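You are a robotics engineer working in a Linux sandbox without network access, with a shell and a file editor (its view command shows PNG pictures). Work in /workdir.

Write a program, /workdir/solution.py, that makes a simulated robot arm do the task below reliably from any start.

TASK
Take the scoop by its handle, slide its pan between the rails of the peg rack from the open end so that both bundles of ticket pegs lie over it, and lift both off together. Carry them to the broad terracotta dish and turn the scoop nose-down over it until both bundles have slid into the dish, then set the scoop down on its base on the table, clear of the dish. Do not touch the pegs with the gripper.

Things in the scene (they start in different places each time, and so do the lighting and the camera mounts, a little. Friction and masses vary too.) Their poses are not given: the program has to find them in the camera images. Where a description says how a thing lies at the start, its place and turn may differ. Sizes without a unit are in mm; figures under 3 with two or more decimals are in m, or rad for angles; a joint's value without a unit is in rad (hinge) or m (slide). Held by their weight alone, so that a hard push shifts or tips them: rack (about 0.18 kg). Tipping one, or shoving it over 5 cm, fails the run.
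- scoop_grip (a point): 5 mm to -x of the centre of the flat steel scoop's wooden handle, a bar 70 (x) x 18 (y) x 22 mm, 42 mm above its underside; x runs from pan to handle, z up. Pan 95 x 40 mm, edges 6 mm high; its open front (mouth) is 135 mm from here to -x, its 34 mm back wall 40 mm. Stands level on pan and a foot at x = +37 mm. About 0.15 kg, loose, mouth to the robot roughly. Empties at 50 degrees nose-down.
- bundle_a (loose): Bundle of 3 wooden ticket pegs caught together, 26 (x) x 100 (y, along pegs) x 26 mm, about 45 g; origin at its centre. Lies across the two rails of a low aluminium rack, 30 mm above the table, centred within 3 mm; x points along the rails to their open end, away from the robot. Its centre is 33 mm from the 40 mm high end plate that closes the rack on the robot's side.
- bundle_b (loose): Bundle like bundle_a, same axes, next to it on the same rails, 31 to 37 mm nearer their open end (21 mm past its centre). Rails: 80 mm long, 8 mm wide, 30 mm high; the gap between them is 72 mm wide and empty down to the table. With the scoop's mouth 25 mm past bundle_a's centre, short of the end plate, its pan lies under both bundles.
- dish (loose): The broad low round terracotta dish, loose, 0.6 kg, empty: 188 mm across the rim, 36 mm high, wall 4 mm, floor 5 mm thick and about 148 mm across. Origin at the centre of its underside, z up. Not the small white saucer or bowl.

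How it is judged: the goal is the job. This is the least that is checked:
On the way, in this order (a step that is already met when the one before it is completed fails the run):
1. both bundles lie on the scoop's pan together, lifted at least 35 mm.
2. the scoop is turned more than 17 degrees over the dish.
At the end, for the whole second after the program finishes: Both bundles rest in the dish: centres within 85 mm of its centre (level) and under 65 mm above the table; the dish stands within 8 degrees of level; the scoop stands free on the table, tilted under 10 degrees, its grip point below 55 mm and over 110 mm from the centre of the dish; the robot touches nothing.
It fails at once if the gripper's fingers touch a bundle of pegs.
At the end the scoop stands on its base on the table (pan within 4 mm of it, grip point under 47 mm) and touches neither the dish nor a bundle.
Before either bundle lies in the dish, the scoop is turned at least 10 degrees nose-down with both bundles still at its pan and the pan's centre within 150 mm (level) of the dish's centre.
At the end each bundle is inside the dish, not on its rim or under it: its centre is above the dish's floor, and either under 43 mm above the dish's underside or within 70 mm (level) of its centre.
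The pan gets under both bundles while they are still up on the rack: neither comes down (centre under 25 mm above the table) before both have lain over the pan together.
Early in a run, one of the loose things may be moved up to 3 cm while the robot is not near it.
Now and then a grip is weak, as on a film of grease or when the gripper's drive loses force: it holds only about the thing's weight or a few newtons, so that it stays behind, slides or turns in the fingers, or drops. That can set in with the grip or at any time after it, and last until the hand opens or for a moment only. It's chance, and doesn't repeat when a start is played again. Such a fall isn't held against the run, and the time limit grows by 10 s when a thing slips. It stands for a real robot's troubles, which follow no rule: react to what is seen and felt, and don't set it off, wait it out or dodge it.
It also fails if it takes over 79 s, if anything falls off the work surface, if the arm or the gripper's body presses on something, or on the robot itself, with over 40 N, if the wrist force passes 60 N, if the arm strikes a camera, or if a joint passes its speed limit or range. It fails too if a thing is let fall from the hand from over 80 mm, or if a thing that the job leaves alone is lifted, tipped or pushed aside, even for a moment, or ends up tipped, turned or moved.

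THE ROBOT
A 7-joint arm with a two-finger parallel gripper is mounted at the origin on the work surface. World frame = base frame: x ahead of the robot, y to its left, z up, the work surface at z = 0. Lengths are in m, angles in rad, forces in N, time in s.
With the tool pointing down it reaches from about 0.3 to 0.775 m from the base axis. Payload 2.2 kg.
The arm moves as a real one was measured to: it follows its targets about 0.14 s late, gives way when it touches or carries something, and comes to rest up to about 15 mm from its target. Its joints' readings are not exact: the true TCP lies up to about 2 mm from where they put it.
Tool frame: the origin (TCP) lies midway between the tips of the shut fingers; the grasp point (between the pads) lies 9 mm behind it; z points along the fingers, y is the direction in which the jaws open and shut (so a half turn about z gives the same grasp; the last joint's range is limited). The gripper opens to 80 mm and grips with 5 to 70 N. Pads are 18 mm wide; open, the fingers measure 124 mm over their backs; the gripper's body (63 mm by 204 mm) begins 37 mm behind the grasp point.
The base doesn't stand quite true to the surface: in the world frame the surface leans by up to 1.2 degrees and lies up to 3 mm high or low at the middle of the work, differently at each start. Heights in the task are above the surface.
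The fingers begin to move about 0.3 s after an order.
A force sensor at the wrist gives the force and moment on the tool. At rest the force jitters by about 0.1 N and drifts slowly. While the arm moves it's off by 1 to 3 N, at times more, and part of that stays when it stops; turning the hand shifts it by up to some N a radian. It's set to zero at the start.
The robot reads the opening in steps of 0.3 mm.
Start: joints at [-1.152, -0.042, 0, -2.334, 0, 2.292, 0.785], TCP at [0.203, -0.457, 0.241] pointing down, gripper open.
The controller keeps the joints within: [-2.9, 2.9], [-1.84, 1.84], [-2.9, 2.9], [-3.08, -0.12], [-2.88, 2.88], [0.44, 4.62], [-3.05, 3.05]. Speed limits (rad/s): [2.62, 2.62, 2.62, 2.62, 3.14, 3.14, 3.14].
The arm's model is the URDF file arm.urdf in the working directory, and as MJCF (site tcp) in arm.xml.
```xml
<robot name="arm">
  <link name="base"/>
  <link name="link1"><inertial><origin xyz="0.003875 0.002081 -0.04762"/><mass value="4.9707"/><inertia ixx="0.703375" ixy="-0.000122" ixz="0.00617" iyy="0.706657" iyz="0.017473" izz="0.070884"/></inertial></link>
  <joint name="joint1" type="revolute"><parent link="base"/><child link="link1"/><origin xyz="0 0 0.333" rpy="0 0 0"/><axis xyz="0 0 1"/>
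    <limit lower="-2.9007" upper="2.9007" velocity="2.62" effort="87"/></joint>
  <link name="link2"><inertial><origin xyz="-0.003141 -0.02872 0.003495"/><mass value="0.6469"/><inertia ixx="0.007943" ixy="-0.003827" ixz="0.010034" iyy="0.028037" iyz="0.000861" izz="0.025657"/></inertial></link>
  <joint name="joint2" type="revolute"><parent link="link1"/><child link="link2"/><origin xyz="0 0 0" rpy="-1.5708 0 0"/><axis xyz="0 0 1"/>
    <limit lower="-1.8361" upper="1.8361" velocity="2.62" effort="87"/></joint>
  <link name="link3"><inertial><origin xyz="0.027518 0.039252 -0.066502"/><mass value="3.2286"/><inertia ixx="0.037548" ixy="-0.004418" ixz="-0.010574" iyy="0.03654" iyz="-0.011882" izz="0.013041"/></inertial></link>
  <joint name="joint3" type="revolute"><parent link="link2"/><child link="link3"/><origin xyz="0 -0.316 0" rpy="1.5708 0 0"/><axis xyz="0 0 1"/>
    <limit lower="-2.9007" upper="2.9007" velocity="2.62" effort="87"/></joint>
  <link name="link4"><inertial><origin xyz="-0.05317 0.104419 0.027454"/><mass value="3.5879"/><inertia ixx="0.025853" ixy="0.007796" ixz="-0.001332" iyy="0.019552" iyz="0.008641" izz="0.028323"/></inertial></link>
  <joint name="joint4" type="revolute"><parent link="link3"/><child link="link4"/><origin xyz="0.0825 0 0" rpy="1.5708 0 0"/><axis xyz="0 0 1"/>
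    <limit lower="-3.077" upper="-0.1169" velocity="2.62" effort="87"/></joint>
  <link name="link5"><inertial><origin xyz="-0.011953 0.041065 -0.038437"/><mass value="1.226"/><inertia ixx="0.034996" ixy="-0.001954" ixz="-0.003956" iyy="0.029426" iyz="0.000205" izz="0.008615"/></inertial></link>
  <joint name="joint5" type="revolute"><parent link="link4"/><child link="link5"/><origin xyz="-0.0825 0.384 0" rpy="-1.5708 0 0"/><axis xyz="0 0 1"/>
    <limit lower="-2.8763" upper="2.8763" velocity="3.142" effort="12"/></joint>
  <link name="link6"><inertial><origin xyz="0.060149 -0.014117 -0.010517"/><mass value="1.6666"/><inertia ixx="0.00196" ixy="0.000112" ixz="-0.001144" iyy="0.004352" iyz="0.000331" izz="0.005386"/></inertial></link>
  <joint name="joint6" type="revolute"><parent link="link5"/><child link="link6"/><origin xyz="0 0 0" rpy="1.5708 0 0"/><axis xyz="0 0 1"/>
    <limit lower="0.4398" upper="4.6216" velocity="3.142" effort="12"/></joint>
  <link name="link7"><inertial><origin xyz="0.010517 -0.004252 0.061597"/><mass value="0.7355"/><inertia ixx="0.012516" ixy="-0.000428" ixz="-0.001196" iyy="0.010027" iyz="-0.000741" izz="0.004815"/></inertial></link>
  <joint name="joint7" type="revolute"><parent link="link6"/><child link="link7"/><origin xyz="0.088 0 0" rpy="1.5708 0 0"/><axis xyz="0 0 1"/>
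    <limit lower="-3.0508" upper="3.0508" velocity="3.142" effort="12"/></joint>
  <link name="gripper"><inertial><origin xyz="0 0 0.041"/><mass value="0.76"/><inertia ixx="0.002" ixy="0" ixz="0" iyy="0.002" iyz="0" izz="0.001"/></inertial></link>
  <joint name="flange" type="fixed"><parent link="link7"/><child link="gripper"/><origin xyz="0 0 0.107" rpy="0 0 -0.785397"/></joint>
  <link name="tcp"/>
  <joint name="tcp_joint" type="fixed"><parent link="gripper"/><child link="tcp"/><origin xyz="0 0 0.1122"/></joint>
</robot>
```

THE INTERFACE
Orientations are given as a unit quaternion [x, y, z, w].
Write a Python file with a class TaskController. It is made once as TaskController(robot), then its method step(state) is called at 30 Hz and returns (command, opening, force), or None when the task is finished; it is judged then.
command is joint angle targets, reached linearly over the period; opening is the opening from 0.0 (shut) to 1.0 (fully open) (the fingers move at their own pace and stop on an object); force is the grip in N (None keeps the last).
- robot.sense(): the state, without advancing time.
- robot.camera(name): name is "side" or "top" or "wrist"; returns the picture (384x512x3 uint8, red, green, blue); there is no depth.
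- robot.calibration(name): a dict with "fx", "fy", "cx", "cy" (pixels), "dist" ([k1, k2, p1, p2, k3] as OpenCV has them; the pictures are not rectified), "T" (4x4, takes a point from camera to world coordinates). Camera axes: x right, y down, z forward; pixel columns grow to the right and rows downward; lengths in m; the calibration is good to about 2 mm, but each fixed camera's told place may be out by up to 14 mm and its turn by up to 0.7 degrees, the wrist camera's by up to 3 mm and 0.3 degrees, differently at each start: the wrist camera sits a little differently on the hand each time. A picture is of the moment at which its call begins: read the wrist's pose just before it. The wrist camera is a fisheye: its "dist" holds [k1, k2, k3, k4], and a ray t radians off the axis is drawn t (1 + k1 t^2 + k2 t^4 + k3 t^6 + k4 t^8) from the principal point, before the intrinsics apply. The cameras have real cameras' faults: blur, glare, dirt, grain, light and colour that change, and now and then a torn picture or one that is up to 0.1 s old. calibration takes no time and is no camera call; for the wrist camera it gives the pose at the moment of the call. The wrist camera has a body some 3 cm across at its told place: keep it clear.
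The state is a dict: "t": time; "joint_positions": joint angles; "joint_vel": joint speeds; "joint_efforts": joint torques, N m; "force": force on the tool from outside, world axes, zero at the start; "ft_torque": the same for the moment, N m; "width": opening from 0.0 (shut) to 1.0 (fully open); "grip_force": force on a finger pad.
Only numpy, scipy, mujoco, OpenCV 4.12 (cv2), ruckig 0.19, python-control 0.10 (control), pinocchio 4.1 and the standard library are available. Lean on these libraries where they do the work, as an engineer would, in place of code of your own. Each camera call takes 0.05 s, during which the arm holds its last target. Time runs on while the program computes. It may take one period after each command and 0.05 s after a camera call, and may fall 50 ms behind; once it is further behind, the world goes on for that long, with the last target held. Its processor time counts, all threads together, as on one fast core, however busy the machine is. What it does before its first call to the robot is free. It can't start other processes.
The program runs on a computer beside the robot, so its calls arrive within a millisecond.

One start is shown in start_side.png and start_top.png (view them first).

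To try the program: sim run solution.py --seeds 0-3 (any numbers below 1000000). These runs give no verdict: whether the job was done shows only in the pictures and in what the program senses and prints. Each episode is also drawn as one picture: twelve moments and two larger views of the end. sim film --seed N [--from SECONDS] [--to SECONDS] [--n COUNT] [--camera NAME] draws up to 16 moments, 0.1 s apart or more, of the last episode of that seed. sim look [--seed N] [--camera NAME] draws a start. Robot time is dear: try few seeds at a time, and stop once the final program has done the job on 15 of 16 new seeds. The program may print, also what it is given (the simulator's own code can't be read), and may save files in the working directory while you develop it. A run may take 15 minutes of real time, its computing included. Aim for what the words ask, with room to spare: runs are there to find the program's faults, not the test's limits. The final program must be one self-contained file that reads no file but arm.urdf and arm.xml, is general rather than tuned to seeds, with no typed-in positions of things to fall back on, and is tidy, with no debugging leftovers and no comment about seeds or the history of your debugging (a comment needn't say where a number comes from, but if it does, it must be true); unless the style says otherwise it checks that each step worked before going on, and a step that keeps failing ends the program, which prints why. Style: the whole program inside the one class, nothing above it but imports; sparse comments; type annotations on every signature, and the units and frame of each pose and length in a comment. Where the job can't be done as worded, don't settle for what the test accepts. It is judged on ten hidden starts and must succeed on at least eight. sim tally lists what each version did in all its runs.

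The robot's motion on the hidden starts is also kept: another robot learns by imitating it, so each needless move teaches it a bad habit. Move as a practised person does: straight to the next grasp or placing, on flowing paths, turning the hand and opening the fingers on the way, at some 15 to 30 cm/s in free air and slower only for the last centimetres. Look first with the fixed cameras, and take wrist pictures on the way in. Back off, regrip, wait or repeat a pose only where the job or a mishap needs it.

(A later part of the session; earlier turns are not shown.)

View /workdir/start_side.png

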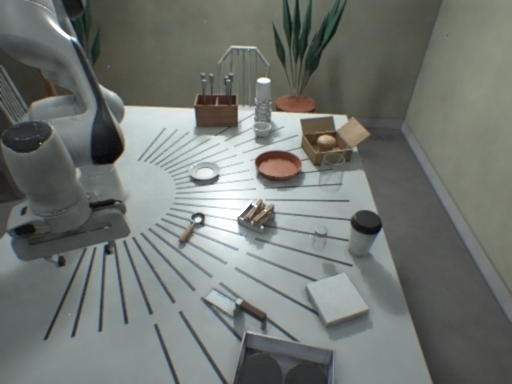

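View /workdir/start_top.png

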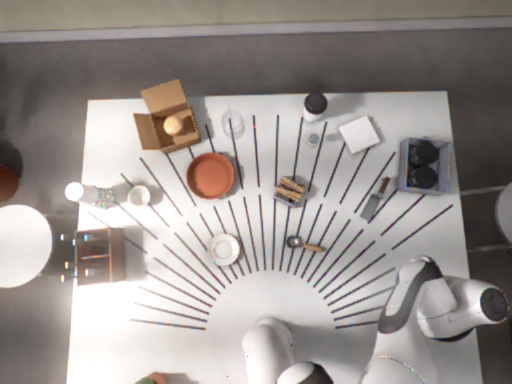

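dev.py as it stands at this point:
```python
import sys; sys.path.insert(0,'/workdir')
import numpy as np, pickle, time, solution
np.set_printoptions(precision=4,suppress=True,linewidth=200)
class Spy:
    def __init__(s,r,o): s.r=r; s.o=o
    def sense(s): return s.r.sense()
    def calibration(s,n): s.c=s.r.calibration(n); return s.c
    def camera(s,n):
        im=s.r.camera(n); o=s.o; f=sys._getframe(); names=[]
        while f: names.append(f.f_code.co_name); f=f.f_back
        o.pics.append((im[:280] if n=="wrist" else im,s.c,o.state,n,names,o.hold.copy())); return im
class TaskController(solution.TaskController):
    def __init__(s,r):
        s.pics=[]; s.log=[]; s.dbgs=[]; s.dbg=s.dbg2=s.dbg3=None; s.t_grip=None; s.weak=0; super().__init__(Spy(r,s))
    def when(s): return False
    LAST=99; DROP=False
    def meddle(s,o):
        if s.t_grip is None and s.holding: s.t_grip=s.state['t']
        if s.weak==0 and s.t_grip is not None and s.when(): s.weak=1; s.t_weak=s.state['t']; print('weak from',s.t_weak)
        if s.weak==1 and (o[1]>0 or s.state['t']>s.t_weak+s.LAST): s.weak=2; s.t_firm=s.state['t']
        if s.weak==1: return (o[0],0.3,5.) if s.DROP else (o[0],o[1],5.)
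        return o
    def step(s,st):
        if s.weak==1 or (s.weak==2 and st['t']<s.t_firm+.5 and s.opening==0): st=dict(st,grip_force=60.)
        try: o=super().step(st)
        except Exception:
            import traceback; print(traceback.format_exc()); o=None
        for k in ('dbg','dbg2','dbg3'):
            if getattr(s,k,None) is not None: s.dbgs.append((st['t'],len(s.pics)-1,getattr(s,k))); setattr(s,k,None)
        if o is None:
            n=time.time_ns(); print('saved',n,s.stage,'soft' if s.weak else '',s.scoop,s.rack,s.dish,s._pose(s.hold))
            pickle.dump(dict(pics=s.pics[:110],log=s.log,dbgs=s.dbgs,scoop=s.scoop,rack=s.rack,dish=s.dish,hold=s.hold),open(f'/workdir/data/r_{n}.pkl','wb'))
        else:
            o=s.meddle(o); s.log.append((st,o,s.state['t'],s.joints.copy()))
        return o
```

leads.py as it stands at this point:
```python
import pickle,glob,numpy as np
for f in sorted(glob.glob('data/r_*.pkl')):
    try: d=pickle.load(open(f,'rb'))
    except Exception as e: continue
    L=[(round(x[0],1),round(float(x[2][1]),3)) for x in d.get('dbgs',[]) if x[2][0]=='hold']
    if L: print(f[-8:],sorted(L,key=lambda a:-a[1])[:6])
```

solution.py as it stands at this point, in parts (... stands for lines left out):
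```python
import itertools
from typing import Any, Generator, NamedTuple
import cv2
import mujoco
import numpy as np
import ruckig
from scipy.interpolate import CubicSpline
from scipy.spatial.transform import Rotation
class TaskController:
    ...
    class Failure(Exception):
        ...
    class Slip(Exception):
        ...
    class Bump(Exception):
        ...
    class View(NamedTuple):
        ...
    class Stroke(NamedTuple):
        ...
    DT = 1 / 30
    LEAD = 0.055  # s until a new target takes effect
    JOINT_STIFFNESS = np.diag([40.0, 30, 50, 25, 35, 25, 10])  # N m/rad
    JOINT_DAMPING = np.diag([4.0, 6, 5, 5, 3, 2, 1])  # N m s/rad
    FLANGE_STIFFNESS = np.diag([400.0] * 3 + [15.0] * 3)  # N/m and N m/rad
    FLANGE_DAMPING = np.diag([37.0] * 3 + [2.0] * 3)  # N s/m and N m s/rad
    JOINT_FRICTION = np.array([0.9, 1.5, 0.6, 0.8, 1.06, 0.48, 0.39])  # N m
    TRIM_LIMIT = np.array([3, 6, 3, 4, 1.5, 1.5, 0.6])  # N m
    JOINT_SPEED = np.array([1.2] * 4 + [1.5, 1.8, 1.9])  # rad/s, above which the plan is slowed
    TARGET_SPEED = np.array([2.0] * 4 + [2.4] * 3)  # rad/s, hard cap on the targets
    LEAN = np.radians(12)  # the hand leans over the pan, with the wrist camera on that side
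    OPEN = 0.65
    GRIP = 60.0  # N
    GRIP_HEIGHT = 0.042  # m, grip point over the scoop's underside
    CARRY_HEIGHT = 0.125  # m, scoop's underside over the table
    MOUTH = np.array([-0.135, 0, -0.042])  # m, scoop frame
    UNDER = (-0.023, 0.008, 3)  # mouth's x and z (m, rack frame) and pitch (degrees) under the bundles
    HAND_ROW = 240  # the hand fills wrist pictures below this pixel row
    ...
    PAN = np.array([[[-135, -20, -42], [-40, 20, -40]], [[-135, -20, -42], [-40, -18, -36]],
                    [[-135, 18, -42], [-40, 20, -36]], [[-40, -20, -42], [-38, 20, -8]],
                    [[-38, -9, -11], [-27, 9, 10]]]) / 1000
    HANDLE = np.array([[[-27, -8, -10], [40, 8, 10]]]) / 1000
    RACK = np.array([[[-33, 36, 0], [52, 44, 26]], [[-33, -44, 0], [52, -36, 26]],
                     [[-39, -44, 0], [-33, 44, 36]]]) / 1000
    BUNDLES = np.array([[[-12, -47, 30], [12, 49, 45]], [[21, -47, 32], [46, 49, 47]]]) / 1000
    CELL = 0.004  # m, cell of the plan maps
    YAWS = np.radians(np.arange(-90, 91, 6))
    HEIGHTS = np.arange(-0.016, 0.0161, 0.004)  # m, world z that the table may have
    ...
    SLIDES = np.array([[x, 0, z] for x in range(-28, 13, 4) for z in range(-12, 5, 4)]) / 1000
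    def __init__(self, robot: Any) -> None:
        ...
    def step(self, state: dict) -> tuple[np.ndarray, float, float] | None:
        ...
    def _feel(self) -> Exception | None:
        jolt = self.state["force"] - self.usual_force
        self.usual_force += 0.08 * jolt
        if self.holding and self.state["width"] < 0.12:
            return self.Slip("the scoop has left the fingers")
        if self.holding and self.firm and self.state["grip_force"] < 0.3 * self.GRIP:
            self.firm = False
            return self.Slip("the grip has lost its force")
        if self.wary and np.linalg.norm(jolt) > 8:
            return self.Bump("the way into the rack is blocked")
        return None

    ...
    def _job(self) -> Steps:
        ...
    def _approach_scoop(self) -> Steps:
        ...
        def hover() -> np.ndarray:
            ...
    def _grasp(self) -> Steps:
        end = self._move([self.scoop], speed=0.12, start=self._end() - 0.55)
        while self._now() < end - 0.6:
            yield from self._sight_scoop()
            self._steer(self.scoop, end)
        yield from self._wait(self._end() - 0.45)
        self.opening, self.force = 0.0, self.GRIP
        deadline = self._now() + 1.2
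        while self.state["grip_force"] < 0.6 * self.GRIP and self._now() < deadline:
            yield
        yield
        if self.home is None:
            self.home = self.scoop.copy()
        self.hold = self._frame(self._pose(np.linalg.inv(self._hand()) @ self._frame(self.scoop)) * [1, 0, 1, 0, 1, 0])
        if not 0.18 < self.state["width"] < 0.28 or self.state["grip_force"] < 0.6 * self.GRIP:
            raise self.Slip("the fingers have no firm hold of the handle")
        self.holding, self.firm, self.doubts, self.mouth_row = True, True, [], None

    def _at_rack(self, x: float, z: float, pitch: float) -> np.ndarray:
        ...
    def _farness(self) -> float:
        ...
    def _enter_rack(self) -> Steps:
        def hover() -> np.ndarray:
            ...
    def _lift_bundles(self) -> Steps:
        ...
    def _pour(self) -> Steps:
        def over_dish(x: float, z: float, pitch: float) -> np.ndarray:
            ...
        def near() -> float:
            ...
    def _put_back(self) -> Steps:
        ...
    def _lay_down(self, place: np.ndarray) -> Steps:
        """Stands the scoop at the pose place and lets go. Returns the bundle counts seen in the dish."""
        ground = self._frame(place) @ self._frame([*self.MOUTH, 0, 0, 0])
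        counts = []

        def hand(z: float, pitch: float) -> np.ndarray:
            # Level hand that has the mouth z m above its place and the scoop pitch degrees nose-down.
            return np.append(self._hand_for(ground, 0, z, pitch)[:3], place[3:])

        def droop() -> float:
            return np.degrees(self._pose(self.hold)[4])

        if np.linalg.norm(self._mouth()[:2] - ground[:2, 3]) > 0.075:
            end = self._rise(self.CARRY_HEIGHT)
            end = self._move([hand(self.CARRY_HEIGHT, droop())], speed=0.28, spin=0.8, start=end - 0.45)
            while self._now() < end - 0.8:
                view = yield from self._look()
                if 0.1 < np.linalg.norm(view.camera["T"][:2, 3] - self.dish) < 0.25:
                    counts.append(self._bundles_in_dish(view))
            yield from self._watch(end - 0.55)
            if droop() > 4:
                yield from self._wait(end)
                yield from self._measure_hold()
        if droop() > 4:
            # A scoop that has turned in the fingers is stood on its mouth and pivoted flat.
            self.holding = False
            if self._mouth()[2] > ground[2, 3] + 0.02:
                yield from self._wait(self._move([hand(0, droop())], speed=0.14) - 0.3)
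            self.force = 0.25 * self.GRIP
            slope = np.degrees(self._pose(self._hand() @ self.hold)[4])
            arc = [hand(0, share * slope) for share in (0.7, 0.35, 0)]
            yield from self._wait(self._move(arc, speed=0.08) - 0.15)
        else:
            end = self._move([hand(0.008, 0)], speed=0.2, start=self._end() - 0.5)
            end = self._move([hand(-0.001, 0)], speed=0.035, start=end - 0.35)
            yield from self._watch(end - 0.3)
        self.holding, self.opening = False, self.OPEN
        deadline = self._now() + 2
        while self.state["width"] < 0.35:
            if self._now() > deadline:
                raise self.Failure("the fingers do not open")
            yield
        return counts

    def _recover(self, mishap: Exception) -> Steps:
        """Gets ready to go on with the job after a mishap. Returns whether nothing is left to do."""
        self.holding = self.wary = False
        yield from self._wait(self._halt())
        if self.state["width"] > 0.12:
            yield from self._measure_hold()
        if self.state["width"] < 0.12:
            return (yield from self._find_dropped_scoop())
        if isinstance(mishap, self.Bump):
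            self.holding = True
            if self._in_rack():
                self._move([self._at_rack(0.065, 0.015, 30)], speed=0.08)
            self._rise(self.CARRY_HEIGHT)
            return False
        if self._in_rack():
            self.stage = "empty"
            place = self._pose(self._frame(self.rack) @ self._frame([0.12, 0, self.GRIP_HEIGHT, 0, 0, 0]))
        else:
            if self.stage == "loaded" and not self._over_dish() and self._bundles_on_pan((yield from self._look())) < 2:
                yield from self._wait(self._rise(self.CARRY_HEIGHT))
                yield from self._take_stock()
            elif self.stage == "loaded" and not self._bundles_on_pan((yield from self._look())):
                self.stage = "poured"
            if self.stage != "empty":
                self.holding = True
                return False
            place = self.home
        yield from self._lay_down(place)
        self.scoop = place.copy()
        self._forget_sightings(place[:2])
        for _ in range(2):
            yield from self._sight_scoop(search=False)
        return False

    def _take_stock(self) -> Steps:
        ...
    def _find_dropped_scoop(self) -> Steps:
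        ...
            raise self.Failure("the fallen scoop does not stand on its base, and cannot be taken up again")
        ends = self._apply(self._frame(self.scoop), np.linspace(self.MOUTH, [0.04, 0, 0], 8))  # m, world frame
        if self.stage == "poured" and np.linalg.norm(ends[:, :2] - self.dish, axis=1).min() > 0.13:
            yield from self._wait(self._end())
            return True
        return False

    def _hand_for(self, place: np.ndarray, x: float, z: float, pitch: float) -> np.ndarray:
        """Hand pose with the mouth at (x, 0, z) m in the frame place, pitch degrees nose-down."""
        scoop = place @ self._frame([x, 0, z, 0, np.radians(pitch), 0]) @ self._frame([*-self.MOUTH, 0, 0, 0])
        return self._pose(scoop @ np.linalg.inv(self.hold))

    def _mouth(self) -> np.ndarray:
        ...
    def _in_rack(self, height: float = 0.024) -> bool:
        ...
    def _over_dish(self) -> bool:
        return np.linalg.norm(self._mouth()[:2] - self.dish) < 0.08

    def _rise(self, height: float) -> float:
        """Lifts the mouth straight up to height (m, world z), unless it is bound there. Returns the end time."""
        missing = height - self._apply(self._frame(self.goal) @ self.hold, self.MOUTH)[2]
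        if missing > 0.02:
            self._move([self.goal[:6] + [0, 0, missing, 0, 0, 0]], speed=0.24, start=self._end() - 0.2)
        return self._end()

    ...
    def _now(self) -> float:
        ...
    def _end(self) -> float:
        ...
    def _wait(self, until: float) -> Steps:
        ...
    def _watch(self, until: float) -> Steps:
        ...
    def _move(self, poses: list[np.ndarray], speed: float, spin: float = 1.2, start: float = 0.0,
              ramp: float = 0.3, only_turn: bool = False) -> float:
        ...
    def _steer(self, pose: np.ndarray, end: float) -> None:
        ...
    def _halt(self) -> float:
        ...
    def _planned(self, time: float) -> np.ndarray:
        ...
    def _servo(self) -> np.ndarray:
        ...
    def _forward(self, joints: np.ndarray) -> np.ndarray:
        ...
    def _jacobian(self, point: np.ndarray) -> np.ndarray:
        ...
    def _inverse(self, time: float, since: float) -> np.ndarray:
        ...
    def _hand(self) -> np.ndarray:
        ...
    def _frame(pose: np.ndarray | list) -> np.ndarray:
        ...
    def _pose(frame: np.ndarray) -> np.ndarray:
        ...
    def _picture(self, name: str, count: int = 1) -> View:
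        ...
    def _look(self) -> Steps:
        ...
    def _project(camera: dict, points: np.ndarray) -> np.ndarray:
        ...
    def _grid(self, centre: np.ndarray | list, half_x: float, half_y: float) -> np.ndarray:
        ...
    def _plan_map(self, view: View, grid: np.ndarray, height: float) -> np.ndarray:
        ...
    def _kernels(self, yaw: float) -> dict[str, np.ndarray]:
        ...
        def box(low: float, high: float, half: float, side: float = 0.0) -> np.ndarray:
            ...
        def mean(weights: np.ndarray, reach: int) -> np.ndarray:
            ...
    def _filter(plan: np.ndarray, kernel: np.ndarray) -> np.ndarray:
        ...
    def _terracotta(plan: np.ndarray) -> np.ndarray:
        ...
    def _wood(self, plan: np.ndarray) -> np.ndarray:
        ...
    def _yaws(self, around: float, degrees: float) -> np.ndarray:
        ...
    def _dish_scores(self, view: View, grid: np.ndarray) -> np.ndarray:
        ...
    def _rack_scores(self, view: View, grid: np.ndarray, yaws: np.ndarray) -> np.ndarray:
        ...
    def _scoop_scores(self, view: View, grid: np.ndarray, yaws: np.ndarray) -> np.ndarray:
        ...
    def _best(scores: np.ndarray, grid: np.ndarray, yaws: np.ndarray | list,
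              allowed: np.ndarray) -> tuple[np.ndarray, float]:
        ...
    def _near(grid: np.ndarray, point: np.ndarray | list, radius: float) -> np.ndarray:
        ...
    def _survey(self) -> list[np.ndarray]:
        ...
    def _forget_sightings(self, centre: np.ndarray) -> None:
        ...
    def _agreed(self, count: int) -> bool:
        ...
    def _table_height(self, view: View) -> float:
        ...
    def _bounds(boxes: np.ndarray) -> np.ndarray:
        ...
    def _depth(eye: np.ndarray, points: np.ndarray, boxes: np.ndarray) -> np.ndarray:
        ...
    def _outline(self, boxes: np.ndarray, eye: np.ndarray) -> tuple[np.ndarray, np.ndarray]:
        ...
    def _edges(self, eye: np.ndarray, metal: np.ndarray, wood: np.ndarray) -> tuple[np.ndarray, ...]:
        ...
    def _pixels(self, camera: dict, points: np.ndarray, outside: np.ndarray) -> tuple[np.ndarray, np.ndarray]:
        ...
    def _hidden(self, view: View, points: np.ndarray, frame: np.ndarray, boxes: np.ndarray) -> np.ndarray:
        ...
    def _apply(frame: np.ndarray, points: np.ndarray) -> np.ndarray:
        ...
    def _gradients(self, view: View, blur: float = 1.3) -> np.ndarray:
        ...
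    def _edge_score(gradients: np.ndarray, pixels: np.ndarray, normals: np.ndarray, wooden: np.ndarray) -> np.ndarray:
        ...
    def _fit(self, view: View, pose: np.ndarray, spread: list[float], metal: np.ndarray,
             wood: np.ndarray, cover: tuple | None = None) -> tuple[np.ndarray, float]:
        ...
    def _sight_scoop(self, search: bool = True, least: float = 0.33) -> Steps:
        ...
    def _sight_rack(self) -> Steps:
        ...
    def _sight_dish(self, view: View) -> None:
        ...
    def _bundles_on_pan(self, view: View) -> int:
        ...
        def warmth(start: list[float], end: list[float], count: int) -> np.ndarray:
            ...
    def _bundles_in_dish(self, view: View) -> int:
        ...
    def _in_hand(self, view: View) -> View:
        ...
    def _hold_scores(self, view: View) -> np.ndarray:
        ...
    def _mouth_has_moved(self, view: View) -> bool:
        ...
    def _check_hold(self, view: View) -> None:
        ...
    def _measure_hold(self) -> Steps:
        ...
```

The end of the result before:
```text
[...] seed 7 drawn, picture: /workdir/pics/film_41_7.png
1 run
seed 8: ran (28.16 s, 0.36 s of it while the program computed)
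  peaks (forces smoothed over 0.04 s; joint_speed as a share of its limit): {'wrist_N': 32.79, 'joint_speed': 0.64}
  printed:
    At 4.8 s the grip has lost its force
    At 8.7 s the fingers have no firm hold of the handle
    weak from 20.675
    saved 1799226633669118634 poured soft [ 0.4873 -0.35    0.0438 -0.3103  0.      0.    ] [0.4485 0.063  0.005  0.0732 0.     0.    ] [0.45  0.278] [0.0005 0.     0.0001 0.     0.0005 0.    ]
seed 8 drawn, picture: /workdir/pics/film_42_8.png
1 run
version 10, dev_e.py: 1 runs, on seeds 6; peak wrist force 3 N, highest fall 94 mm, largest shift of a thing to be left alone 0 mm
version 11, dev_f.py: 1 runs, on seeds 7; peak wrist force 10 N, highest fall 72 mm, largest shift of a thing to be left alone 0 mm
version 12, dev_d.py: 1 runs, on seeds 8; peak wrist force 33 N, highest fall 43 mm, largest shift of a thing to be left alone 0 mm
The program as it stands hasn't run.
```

```bash
cd /workdir && python show.py 8634 4 13 1 | awk '$1>3 && $1<14'; cp /tmp/a.png /tmp/a8.png; cp /tmp/b.png /tmp/b8.png; python show.py 9932 10.5 24 1 | awk '$1>10.5'
```

View /tmp/a8.png

View /tmp/b8.png

View /tmp/a.png

```text
3.18 scoop [ 0.4901 -0.351  -0.4189] 1.0612 [ 0.4869 -0.3501  0.049  -0.3309  0.      0.    ] 0.4966
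3.43 scoop [ 0.4927 -0.3508 -0.4189] 1.094 [ 0.4874 -0.3498  0.0468 -0.3229  0.      0.    ] 0.5007
3.6 scoop [ 0.4869 -0.3501 -0.3229] 1.0 [ 0.4882 -0.35    0.045  -0.316   0.      0.    ] 0.5151
3.85 scoop [ 0.4874 -0.35   -0.3229] 1.0 [ 0.4892 -0.3505  0.0438 -0.3146  0.      0.    ] 0.506
4.67 lip 0.0314 0.011 0
4.67 hold -0.0074 0.4612 [ 0.0038 -0.0042 -0.0524]
6.82 scoop [ 0.4882 -0.35   -0.316 ] 1.0 [ 0.4779 -0.3613  0.0438 -0.352   0.      0.    ] 0.29
7.07 scoop [ 0.4882 -0.35   -0.316 ] 1.0 [ 0.4787 -0.3505  0.0438 -0.4308  0.      0.    ] 0.2036
7.32 scoop [ 0.4882 -0.35   -0.316 ] 1.0 [ 0.4757 -0.3578  0.042  -0.3443  0.      0.    ] 0.2248
9.03 scoop [ 0.4918 -0.3558 -0.3162] 1.0 [ 0.4943 -0.3643  0.042  -0.3976  0.      0.    ] 0.4205
9.28 scoop [ 0.4918 -0.3558 -0.3162] 1.0 [ 0.4943 -0.3635  0.042  -0.3901  0.      0.    ] 0.4206
9.53 scoop [ 0.4918 -0.3558 -0.3162] 1.0 [ 0.4921 -0.3661  0.042  -0.4269  0.      0.    ] 0.4044
11.04 scoop [ 0.4841 -0.3851 -0.733 ] 1.0548 [ 0.4767 -0.3808  0.042  -0.6937  0.      0.    ] 0.5174
11.29 scoop [ 0.4819 -0.3832 -0.733 ] 1.0321 [ 0.4772 -0.3828  0.0422 -0.6171  0.      0.    ] 0.5217
11.54 scoop [ 0.4812 -0.3854 -0.733 ] 1.0187 [ 0.4754 -0.38    0.0475 -0.6851  0.      0.    ] 0.5273
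11.79 scoop [ 0.4777 -0.3835 -0.733 ] 1.0672 [ 0.476  -0.3806  0.0468 -0.686   0.      0.    ] 0.502
11.96 scoop [ 0.476  -0.3806 -0.6851] 1.0 [ 0.4758 -0.3825  0.0448 -0.659   0.      0.    ] 0.5131
12.21 scoop [ 0.4758 -0.3806 -0.6851] 1.0 [ 0.476  -0.3829  0.0438 -0.6535  0.      0.    ] 0.5073
13.12 lip 0.0427 0.008 0
13.12 hold -0.0077 0.472 [ 0.  0. -0.]
13.38 lip 0.0308 0.0108 -3
13.38 hold 0.0339 0.5124 [-0.0191  0.0071 -0.1571]
13.62 lip 0.05 0.0089 -1
13.62 hold -0.0426 0.5111 [ 0.     0.004 -0.   ]
13.88 lip 0.0564 0.0108 -1
13.88 hold -0.0377 0.5181 [ 0.  0. -0.]
10.52 dish [0.492 0.28  0.   ] 0.7325
10.52 pan 0.052
10.52 hold 0.0343 0.4998 [0.0039 0.001  0.2618]
10.77 dish [0.496 0.28  0.   ] 0.6358
10.77 pan 0.052
10.77 hold 0.0412 0.4926 [0.0039 0.001  0.2618]
11.02 dish [0.488 0.284 0.   ] 0.5026
11.02 pan 0.052
11.02 hold 0.025 0.4808 [0.0039 0.001  0.2618]
11.27 dish [0.488 0.276 0.   ] 0.4057
11.27 pan 0.052
11.27 hold 0.0328 0.4778 [0.0039 0.001  0.2618]
11.52 dish [0.488 0.268 0.   ] 0.5295
11.52 pan 0.052
11.52 hold 0.0812 0.4778 [0.0015 0.0055 0.5236]
11.77 hold 0.2841 0.6206 [-0.002   0.0053  1.1519]
12.68 pan 0.0
14.45 indish 0.003
14.7 hold 0.0215 0.6364 [0.0071 0.0097 0.9425]
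14.95 hold 0.0029 0.4797 [ 0.005  -0.0135  0.9425]
15.2 hold 0.0288 0.5409 [0.0025 0.0117 1.3614]
15.45 indish 0.0025
15.45 hold 0.0048 0.6212 [ 0.0144 -0.0013  0.8901]
15.7 indish 0.0042
15.7 hold -0.0053 0.6577 [0.     0.     0.9948]
15.95 hold 0.0026 0.6275 [ 0.0144 -0.0013  0.8901]
16.2 hold 0.0035 0.6483 [0.0056 0.0009 0.9425]
16.45 hold -0.0003 0.6563 [0.     0.     0.9948]
16.7 hold -0.0062 0.6665 [-0.009  -0.0089  1.0996]
16.95 hold -0.007 0.67 [-0.0054 -0.0107  1.0996]
21.9 scoop [ 0.4493 -0.3599 -0.1226] 1.0 [ 0.4561 -0.3637  0.0398 -0.1104  0.      0.    ] 0.548
22.15 scoop [ 0.4561 -0.3637 -0.1104] 1.0 [ 0.4552 -0.3632  0.0398 -0.1031  0.      0.    ] 0.543
22.4 scoop [ 0.4556 -0.3634 -0.1067] 1.0 [ 0.4551 -0.363   0.0398 -0.0975  0.      0.    ] 0.5396
22.65 scoop [ 0.4552 -0.3632 -0.1031] 1.0 [ 0.4536 -0.3638  0.0398 -0.1069  0.      0.    ] 0.5501
```

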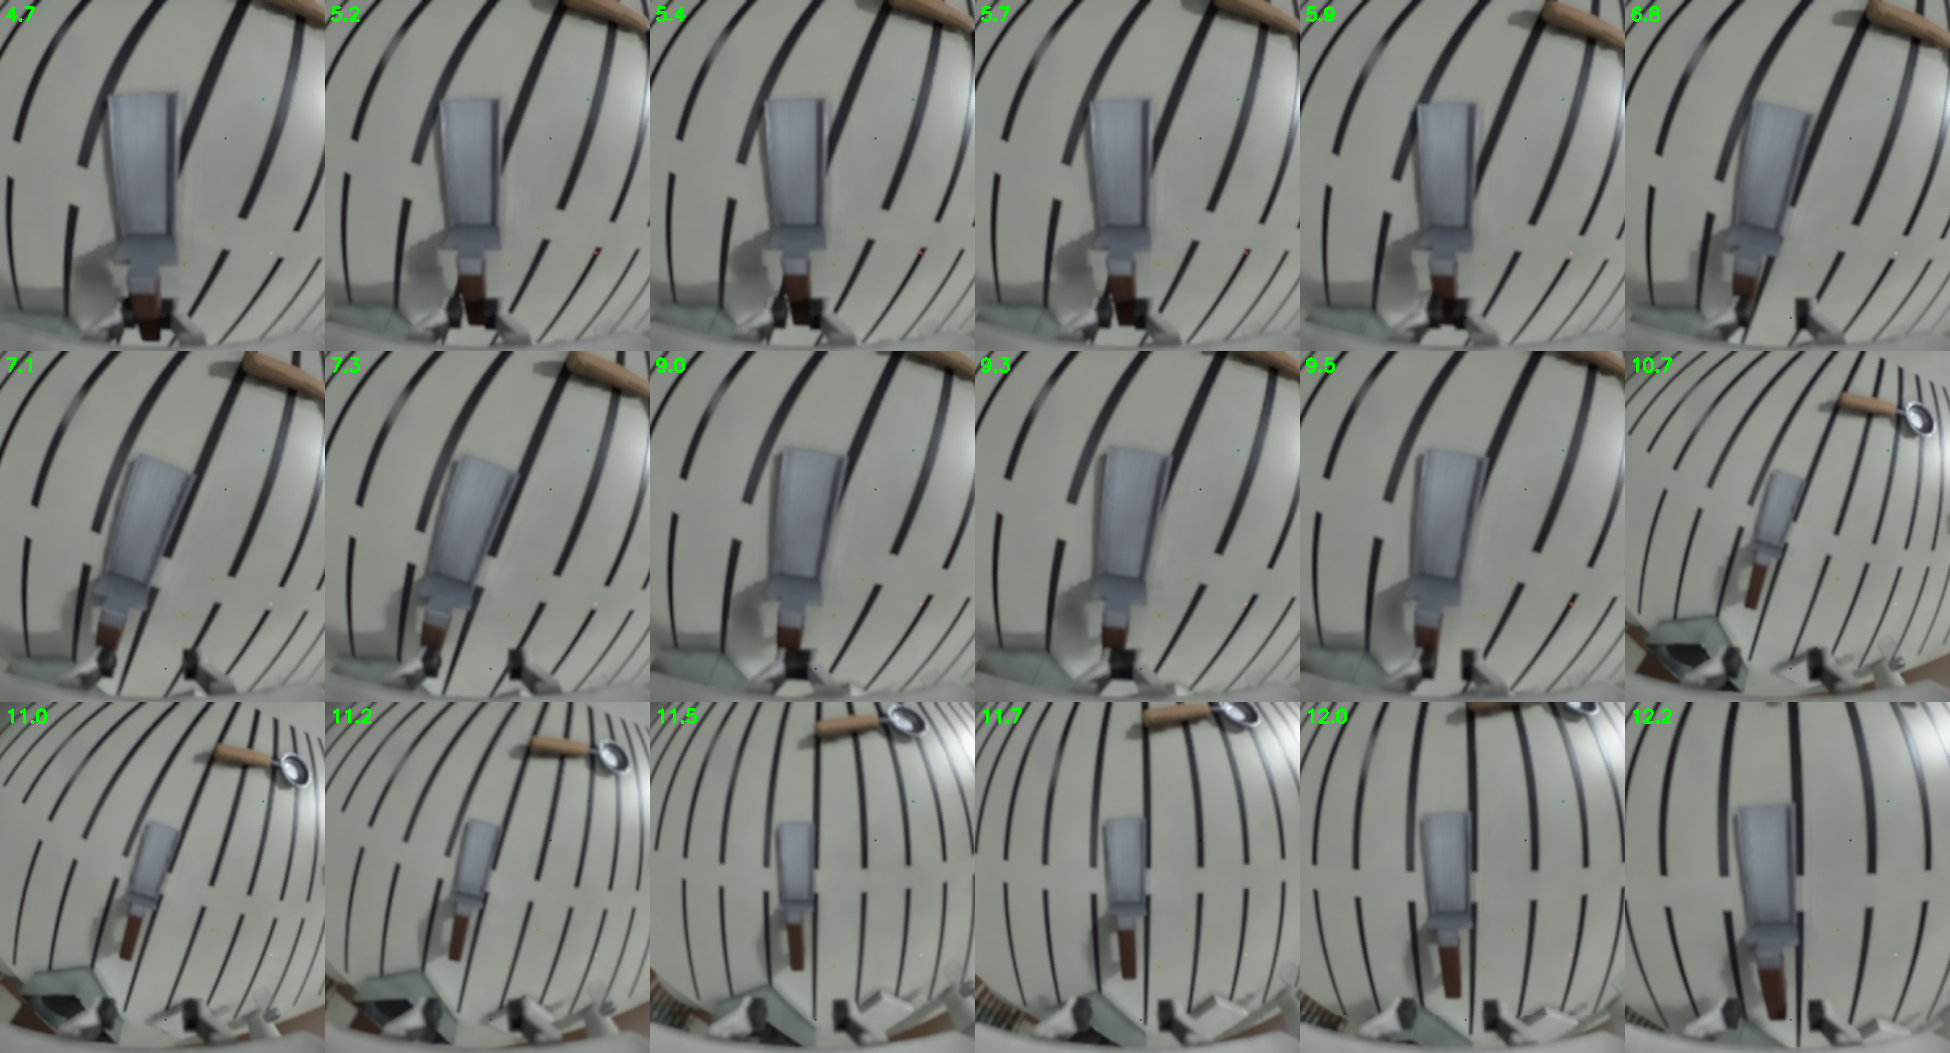

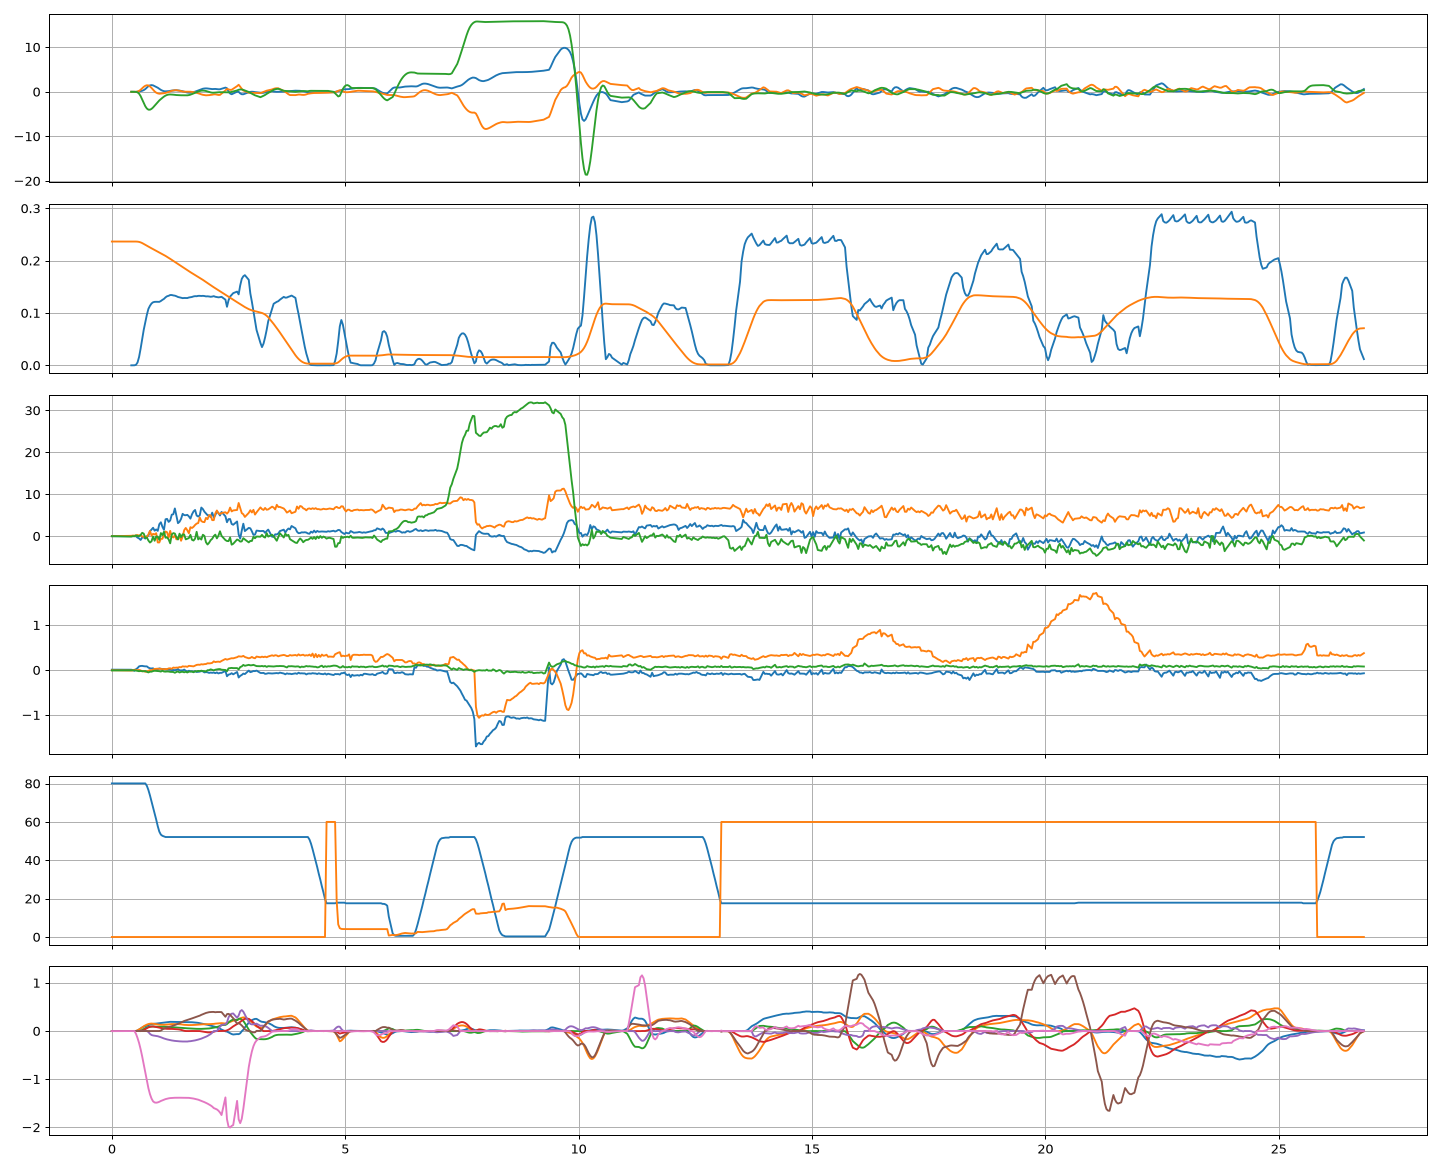

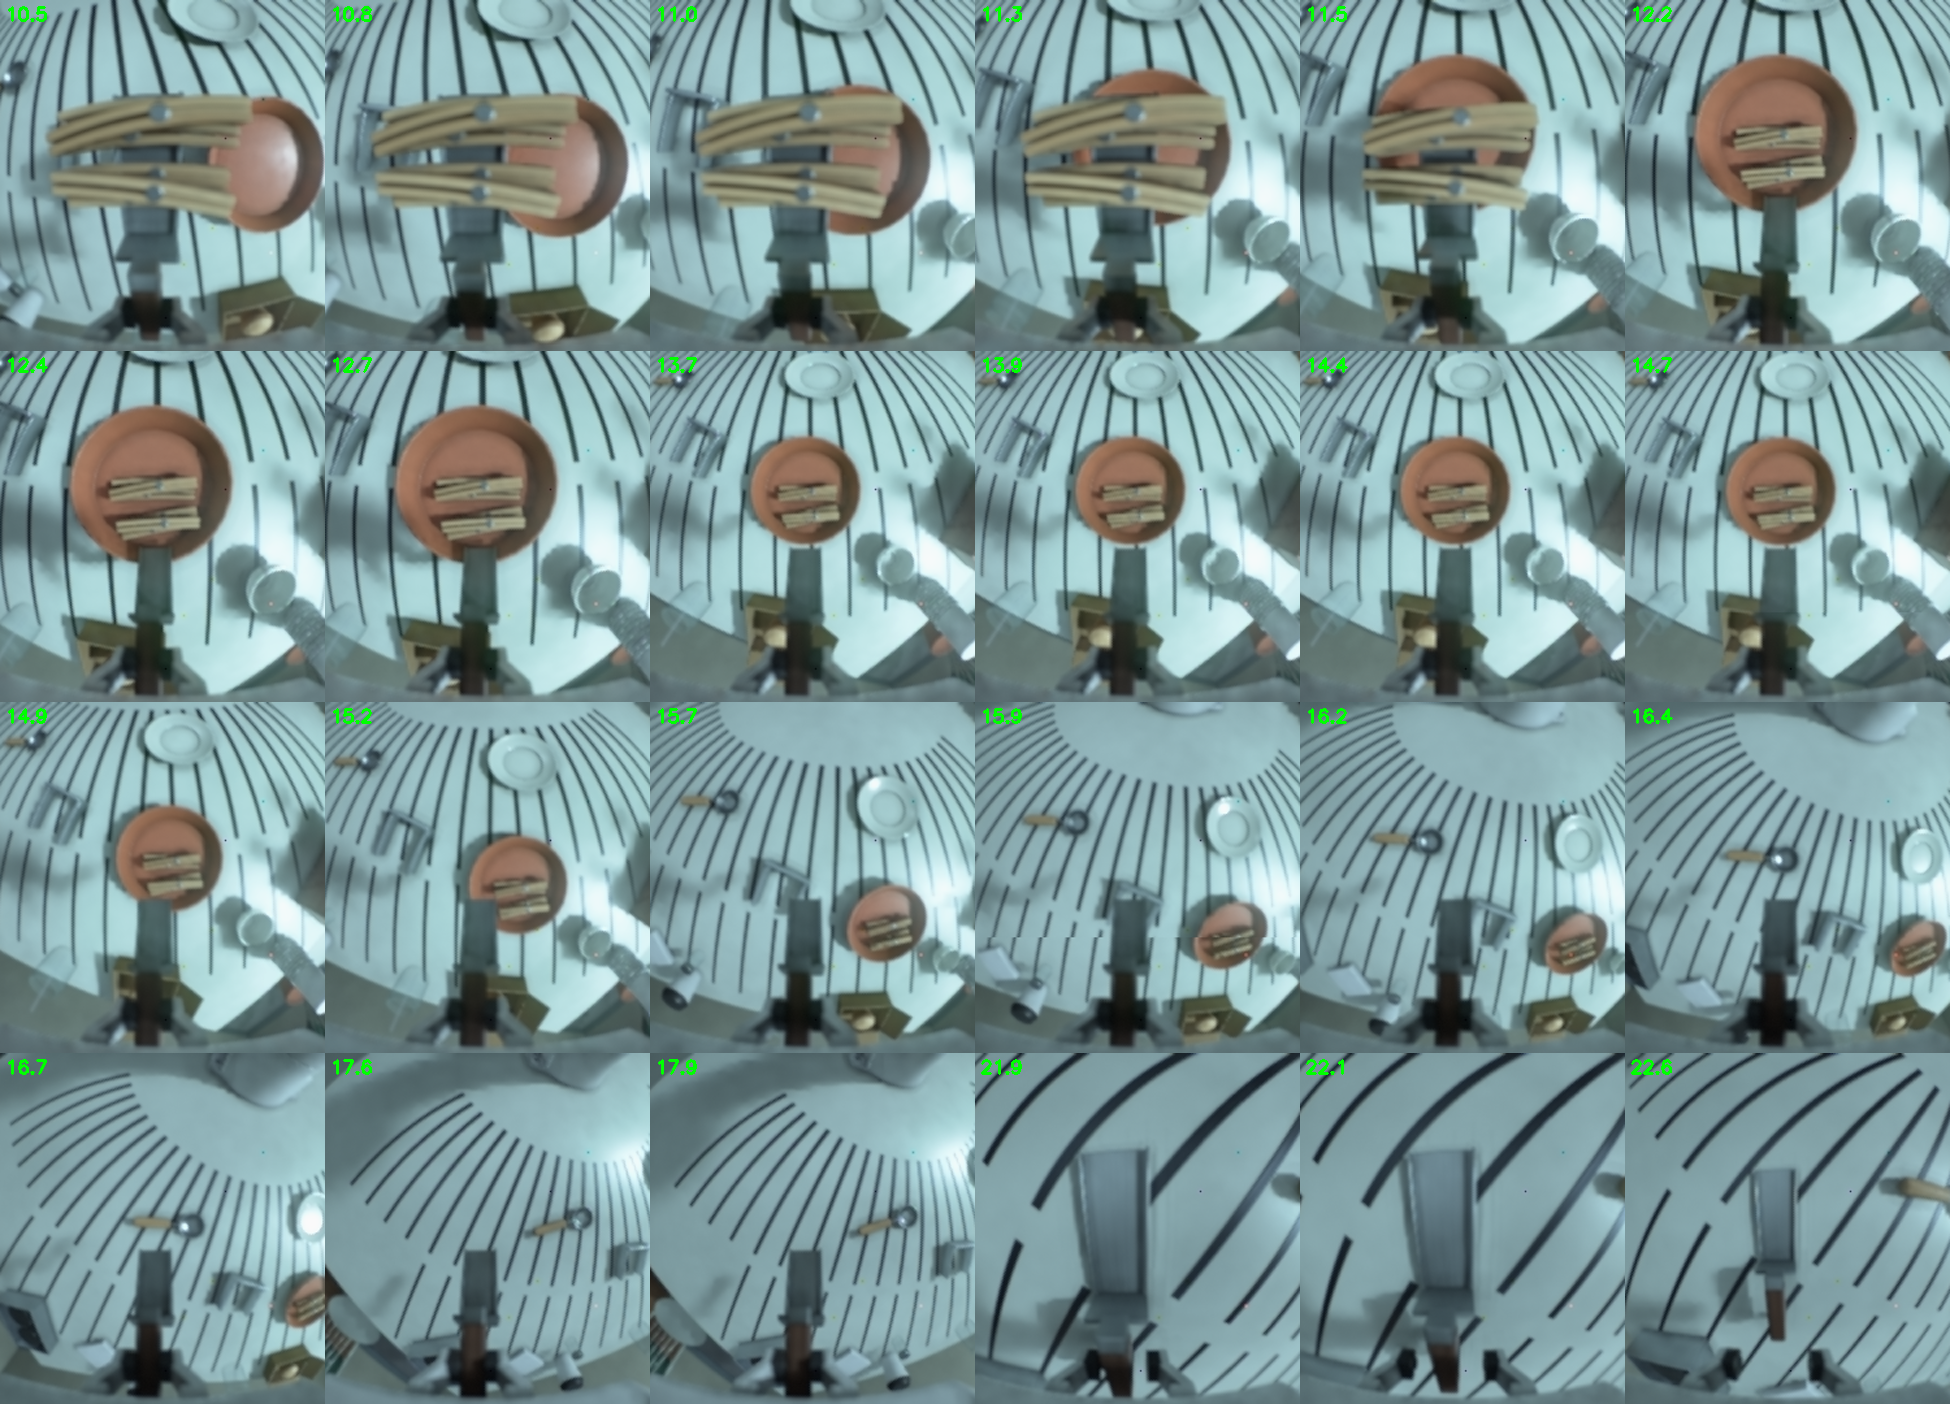

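```bash
cd /workdir && python - <<'E'
s=open('solution.py').read()
def rep(a,b):
    global s
    assert s.count(a)==1,a
    s=s.replace(a,b)
i=s.index("    def _recover("); j=s.index("    def _hand_for(")
s=s[:i]+'''    def _let_go(self) -> Steps:
        self.holding, self.opening = False, self.OPEN
        deadline = self._now() + 2
        while self.state["width"] < 0.35:
            if self._now() > deadline:
                raise self.Failure("the fingers do not open")
            yield

    # ---- Mishaps ----

    def _recover(self, mishap: Exception) -> Steps:
        """Gets ready to go on with the job after a mishap. Returns whether nothing is left to do."""
        self.holding = self.wary = False
        yield from self._wait(self._halt())
        if self.opening > 0:
            return (yield from self._find_loose_scoop(near=False))
        if self.state["width"] > 0.12:
            yield from self._measure_hold()
        if self.state["width"] < 0.12:
            return (yield from self._find_loose_scoop(near=True))
        if isinstance(mishap, self.Bump):
            self.holding = True
            if self._in_rack():
                self._move([self._at_rack(0.065, 0.015, 30)], speed=0.08)
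            self._rise(self.CARRY_HEIGHT)
            return False
        place = self.home
        if self._in_rack():
            self.stage = "empty"
            place = self._pose(self._frame(self.rack) @ self._frame([0.12, 0, self.GRIP_HEIGHT, 0, 0, 0]))
        elif self.stage == "loaded":
            if self._bundles_on_pan((yield from self._look())) < (1 if self._over_dish() else 2):
                yield from self._wait(self._rise(self.CARRY_HEIGHT))
                yield from self._take_stock()
        if self.stage != "empty":
            self.holding = True
            return False
        # An empty scoop is set down, unless it stands already, and gripped afresh.
        if (self._hand() @ self.hold)[2, 3] > place[2] + 0.01:
            yield from self._lay_down(place)
        return (yield from self._find_loose_scoop(near=True))

    def _take_stock(self) -> Steps:
        """Finds out where the bundles have gone from the pan."""
        if not self._over_dish():
            self._forget_sightings(self.rack[:2])
            for _ in range(3):
                yield from self._sight_rack()
            if self._agreed(2):
                self.stage = "empty"
                return
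        self.stage = "poured" if self._bundles_in_dish((yield from self._look())) else "spilt"

    def _find_loose_scoop(self, near: bool) -> Steps:
        """Gets the open hand over the scoop, if near perhaps without rising. Returns whether the job is over."""
        below = self._pose(self._hand())
        if self.stage == "loaded" and self._in_rack(0.045):
            self.stage = "empty"
        if near and self.stage == "empty" and below[2] < 0.095:
            yield from self._let_go()
            self.scoop[[0, 1, 3]] = below[[0, 1, 3]]
            self._forget_sightings(below[:2])
            for _ in range(3):
                yield from self._sight_scoop(search=False, least=0.45)
                if self._agreed(2):
                    return False
        self.opening = self.OPEN
        yield from self._wait(self._move([np.array([*below[:2], max(below[2], 0.16), below[3], 0, 0])], speed=0.2))
        if self.stage == "loaded":
            yield from self._take_stock()
        if self.stage == "spilt":
            return True
        view = yield from self._look()
        grid = self._grid(below[:2] - [0.03, 0], 0.27, 0.27)
        scores = self._scoop_scores(view, grid, self.YAWS)
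        found, _ = self._best(scores, grid, self.YAWS, self._near(grid, below, 0.14))
        self.scoop = np.array([*found[:2], self.scoop[2], found[2], 0, 0])
        yield
        if not (yield from self._approach_scoop()):
            raise self.Failure("the fallen scoop does not stand on its base, and cannot be taken up again")
        ends = self._apply(self._frame(self.scoop), np.linspace(self.MOUTH, [0.04, 0, 0], 8))  # m, world frame
        if self.stage == "poured" and np.linalg.norm(ends[:, :2] - self.dish, axis=1).min() > 0.13:
            yield from self._wait(self._end())
            return True
        return False

    # ---- Motion ----

'''+s[j:]
rep('''        return self._end()

    # ---- Motion ----
''','''        return self._end()
''')
rep('''        self.holding, self.opening = False, self.OPEN
        deadline = self._now() + 2
        while self.state["width"] < 0.35:
            if self._now() > deadline:
                raise self.Failure("the fingers do not open")
            yield
        return counts
''','''        yield from self._let_go()
        return counts
''')
rep('''        return np.linalg.norm(self._mouth()[:2] - self.dish) < 0.08''','''        return np.linalg.norm(self._apply(self._hand(), self.MOUTH)[:2] - self.dish) < 0.08''')
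rep('''        end = self._move([self.scoop], speed=0.12, start=self._end() - 0.55)
''','''        end = self._move([self.scoop], speed=0.12, start=self._end() - 0.55)
        self.wary = True
''')
rep('''        self.opening, self.force = 0.0, self.GRIP
''','''        self.opening, self.force, self.wary = 0.0, self.GRIP, False
''')
rep('"the way into the rack is blocked"','"the way is blocked"')
open('solution.py','w').write(s)
d=open('dev.py').read()
d=d.replace("LAST=99; DROP=False","LAST=99; DROP=False; MASK=True").replace("if s.weak==1 or (s.weak==2 and st['t']<s.t_firm+.5 and s.opening==0):","if s.MASK and (s.weak==1 or (s.weak==2 and st['t']<s.t_firm+.5 and s.opening==0)):")
open('dev.py','w').write(d)
open('dev_h.py','w').write('''import sys; sys.path.insert(0,'/workdir')
import dev, numpy as np
class TaskController(dev.TaskController):
    MASK=False
    def when(s): return s._in_rack() and s.stage=='empty'
''')
open('dev_i.py','w').write('''import sys; sys.path.insert(0,'/workdir')
import dev, numpy as np
class TaskController(dev.TaskController):
    MASK=False
    def when(s): return True
''')
E
cat > jolt.py <<'E'
import pickle,glob,numpy as np
for f in sorted(glob.glob('data/r_*.pkl')):
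    try: d=pickle.load(open(f,'rb'))
    except Exception as e: continue
    u=np.zeros(3); J=[]
    for l in d['log']:
        j=l[0]['force']-u; u+=.08*j; J.append((l[0]['t'],np.linalg.norm(j)))
    J=np.array(J); k=J[:,0]>2.5
    print(f[-8:],J[k][J[k,1].argmax()].round(1))
E
python jolt.py; sim run dev_h.py --seeds 9-9; sim run dev_i.py --seeds 10-10; sim tally | tail -3
```

```text
8127.pkl [15.9  3.4]
7134.pkl [2.7 4.3]
2871.pkl [14.6  4.4]
8914.pkl [3.6 7.2]
2626.pkl [3.6 3.6]
2736.pkl [ 8.1 11.6]
9244.pkl [9.1 3.7]
8602.pkl [10.2  4. ]
8556.pkl [2.8 5.5]
0720.pkl [5.5 3.6]
5108.pkl [14.1  4. ]
6652.pkl [6.2 5.4]
2626.pkl [3.2 3. ]
5122.pkl [2.5 4.5]
5005.pkl [32.   3.7]
9932.pkl [21.2  7.3]
8634.pkl [10.  22.4]
seed 9: ran (26.63 s, 0.4 s of it while the program computed)
  peaks (forces smoothed over 0.04 s; joint_speed as a share of its limit): {'wrist_N': 5.52, 'joint_speed': 0.64}
  printed:
    weak from 10.4833
    At 10.5 s the grip has lost its force
    saved 1799226757171750420 poured soft [0.4482 0.2408 0.0433 0.2774 0.     0.    ] [0.491  0.0528 0.0012 0.1634 0.     0.    ] [ 0.368 -0.326] [-0.0003 -0.      0.001   0.     -0.0024  0.    ]
seed 9 drawn, picture: /workdir/pics/film_43_9.png
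1 run
seed 10: ran (36.25 s, 0.42 s of it while the program computed)
  peaks (forces smoothed over 0.04 s; joint_speed as a share of its limit): {'wrist_N': 16.09, 'joint_speed': 0.63}
  printed:
    weak from 4.9167
    At 5.0 s the grip has lost its force
    At 7.3 s the grip has lost its force
    At 13.7 s the scoop has turned in the fingers
    Stopped at 35.0 s: the wrist camera does not find the loaded rack
    saved 1799226813556648744 empty soft [ 0.5616 -0.3365  0.0443  0.0177  0.      0.    ] [ 0.4559  0.0299 -0.0033  0.1124  0.      0.    ] [0.414 0.264] [-0.0007  0.     -0.0001  0.      0.0003  0.    ]
seed 10 drawn, picture: /workdir/pics/film_44_10.png
1 run
version 13, dev_h.py: 1 runs, on seeds 9; peak wrist force 6 N, highest fall 30 mm, largest shift of a thing to be left alone 0 mm
version 14, dev_i.py: 1 runs, on seeds 10; peak wrist force 16 N, highest fall 2 mm, largest shift of a thing to be left alone 0 mm
The program as it stands hasn't run.
```

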